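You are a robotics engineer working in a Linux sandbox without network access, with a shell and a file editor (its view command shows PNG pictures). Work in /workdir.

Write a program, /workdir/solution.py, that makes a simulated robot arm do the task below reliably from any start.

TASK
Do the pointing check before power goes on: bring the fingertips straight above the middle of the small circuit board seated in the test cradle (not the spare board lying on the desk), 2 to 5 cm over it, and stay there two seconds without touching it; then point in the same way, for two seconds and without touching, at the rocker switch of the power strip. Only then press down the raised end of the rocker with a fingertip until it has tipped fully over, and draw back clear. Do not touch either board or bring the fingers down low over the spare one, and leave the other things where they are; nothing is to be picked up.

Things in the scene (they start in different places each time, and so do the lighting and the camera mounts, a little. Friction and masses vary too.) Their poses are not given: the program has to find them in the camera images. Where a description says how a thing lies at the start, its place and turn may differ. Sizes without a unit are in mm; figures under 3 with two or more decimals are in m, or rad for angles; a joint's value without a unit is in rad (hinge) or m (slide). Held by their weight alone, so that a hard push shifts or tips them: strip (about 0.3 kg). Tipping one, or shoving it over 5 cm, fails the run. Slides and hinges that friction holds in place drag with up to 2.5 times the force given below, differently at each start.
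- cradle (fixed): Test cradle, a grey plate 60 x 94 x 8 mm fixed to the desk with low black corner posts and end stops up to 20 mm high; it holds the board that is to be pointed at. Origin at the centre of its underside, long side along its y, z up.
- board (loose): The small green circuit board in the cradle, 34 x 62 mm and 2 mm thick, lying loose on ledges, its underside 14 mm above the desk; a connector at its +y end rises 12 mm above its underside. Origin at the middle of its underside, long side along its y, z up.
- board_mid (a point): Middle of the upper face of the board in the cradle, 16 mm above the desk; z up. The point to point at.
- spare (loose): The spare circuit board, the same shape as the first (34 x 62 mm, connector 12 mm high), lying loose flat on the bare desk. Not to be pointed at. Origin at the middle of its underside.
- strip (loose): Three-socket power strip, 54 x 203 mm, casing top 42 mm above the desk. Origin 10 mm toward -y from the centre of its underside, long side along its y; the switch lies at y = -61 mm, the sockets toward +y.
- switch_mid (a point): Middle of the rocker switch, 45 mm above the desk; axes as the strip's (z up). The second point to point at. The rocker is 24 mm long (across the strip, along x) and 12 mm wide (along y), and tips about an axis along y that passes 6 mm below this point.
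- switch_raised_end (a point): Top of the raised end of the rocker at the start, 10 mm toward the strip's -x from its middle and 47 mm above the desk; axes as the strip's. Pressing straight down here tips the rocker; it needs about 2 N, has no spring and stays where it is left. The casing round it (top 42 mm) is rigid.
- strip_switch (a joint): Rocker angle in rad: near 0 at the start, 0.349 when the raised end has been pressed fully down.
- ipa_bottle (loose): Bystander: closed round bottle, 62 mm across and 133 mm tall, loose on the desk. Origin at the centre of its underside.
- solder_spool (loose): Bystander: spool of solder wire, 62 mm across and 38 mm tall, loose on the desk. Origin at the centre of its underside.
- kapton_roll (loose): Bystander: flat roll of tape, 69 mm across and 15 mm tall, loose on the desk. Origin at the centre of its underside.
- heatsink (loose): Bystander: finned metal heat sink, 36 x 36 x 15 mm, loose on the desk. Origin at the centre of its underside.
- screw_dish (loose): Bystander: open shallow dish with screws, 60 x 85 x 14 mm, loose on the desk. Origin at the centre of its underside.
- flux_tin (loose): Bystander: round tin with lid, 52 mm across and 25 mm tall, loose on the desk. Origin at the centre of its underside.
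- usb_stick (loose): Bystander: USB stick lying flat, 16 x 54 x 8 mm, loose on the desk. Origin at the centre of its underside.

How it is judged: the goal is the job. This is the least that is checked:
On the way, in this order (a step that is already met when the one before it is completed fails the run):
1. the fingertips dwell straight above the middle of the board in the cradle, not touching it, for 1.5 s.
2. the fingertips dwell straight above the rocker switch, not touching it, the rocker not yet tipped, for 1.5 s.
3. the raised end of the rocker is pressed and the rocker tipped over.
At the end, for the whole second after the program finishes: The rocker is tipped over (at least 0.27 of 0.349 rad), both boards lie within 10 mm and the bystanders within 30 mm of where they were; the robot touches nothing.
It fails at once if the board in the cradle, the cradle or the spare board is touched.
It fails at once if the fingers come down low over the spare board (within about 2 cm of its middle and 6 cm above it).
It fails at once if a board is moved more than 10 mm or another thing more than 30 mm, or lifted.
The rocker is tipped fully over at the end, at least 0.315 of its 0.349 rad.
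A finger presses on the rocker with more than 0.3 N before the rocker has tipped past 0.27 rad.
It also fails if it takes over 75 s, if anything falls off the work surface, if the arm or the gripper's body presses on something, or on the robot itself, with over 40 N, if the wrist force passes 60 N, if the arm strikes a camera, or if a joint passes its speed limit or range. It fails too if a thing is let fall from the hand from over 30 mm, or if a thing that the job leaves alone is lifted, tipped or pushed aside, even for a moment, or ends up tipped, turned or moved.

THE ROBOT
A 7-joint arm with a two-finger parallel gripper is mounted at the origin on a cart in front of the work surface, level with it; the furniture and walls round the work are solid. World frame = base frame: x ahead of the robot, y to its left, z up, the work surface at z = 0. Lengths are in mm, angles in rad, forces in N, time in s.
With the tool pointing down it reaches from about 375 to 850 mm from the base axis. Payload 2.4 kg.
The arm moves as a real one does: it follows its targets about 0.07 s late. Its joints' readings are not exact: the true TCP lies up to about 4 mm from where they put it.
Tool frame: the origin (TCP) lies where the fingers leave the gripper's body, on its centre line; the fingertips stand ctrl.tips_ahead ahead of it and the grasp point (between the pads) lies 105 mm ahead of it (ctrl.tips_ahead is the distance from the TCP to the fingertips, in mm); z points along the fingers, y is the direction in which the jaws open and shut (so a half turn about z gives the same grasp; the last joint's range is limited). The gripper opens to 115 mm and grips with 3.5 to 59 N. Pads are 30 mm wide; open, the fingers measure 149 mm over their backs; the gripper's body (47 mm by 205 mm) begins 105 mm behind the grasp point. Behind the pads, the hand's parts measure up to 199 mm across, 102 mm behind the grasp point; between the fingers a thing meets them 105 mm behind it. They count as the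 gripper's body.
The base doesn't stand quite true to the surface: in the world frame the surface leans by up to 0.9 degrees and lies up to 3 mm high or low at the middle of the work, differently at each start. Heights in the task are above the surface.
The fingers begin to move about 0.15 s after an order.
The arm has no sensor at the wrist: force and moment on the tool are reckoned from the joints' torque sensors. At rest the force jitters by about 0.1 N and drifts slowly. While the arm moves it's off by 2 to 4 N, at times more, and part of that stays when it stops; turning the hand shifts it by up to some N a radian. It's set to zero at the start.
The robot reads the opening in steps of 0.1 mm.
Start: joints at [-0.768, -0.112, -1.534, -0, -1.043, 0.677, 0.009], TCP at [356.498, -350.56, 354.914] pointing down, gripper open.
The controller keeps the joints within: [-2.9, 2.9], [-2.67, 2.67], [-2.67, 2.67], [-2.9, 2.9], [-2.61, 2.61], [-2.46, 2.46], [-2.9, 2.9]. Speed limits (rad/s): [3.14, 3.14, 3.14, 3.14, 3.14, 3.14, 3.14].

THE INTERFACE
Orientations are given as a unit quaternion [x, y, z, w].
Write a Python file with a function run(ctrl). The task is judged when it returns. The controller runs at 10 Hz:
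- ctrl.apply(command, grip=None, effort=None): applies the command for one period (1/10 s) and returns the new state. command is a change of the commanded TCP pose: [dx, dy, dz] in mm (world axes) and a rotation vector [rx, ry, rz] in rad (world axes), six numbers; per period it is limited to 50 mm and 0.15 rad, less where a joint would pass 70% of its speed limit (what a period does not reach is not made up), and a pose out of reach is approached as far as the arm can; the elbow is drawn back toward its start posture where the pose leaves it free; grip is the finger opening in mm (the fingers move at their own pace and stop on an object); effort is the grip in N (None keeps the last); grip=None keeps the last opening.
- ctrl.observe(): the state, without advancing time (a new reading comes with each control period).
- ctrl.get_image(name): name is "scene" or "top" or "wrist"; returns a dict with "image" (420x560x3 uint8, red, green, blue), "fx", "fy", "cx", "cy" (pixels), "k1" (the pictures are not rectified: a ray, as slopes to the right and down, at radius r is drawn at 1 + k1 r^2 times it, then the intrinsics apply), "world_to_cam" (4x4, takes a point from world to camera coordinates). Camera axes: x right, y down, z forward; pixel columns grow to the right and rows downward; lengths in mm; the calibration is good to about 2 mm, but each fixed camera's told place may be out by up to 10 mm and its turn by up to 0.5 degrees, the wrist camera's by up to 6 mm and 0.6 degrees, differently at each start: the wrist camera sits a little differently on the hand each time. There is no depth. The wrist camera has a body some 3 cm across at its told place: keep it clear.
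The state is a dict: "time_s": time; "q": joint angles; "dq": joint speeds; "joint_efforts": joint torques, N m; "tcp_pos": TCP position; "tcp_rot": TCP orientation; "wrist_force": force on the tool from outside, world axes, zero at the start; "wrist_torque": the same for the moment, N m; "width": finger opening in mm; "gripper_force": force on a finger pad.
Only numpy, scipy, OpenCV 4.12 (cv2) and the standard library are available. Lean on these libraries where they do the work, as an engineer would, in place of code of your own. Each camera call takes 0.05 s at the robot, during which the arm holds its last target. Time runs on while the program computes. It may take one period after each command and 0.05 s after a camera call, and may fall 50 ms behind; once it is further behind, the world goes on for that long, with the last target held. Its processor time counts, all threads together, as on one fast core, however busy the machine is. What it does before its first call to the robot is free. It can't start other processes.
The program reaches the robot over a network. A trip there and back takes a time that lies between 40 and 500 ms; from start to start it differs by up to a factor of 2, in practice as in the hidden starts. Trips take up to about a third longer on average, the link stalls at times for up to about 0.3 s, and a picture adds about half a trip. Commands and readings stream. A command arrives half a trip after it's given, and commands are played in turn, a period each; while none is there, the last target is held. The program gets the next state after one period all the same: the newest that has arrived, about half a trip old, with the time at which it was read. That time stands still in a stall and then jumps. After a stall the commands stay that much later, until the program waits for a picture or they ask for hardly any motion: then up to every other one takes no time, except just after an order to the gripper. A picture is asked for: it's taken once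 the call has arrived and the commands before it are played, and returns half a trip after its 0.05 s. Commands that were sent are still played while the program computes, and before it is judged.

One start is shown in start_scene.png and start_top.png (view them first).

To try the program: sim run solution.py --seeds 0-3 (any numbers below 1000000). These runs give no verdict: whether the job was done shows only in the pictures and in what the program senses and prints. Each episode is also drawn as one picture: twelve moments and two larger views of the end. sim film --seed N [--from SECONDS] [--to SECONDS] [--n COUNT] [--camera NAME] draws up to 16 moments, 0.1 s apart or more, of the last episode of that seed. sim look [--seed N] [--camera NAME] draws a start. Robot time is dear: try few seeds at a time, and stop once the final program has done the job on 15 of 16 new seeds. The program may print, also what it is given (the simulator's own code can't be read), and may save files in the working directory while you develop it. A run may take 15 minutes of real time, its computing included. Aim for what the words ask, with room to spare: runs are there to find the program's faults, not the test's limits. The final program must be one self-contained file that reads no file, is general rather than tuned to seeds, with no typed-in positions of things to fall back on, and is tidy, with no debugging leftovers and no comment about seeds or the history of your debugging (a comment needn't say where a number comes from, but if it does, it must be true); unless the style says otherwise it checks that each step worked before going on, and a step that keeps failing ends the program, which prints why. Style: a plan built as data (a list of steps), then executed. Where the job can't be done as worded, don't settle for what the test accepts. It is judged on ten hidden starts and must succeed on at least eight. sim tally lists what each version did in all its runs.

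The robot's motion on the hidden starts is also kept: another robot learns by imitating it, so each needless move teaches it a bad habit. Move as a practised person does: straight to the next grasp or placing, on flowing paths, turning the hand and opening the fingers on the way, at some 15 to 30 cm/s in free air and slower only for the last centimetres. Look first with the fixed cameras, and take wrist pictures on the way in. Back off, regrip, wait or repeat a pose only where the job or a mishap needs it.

View /workdir/start_scene.png

View /workdir/start_top.png

```bash
cd /workdir; ls -la; sim --help; sim run --help; sim look --help; nproc; python3 -c "import matplotlib; print('mpl')"
```

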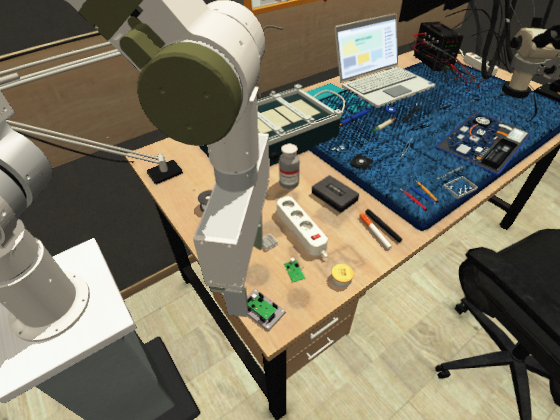

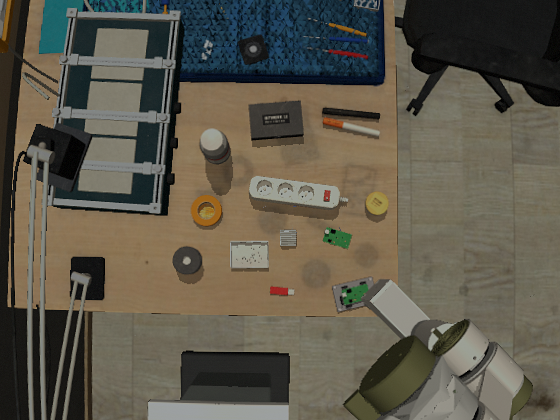

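```text
total 728
drwxr-xr-x  3 agent agent   4096 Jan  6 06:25 .
drwxr-xr-x 23 root  root    4096 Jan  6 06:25 ..
drwxr-xr-x  2 agent agent   4096 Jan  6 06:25 pics
-rw-r--r--  1 agent agent 398571 Jan  1  1970 start_scene.png
-rw-r--r--  1 agent agent 328640 Jan  1  1970 start_top.png
usage: sim [-h] {run,look,film,tally} ...

positional arguments:
  {run,look,film,tally}

options:
  -h, --help            show this help message and exit
usage: sim run [-h] [--seeds SEEDS] [--film] program

positional arguments:
  program

options:
  -h, --help     show this help message and exit
  --seeds SEEDS
  --film
usage: sim look [-h] [--seed SEED] [--camera CAMERA]

options:
  -h, --help       show this help message and exit
  --seed SEED
  --camera CAMERA
4
Traceback (most recent call last):
  File "<string>", line 1, in <module>
    import matplotlib; print('mpl')
    ^^^^^^^^^^^^^^^^^
ModuleNotFoundError: No module named 'matplotlib'
```

```bash
cd /workdir; for s in 0 1 2 3 4 5; do sim look --seed $s --camera top; done; sim look --seed 0 --camera wrist; sim look --seed 0; ls pics
```

```text
picture: /workdir/pics/look_1.png
picture: /workdir/pics/look_2.png
picture: /workdir/pics/look_3.png
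picture: /workdir/pics/look_4.png
picture: /workdir/pics/look_5.png
picture: /workdir/pics/look_6.png
picture: /workdir/pics/look_7.png
picture: /workdir/pics/look_8.png
look_1.png
look_2.png
look_3.png
look_4.png
look_5.png
look_6.png
look_7.png
look_8.png
```

```bash
cd /workdir; python3 -c "
import cv2,numpy as np
I=[cv2.imread(f'pics/look_{i}.png') for i in range(1,9)]
print([i.shape for i in I])
cv2.imwrite('m.png',np.vstack([np.hstack(I[0:3]),np.hstack(I[3:6])]))"
```

View /workdir/m.png

View /workdir/pics/look_7.png

```text
[(420, 560, 3), (420, 560, 3), (420, 560, 3), (420, 560, 3), (420, 560, 3), (420, 560, 3), (420, 560, 3), (420, 560, 3)]
```

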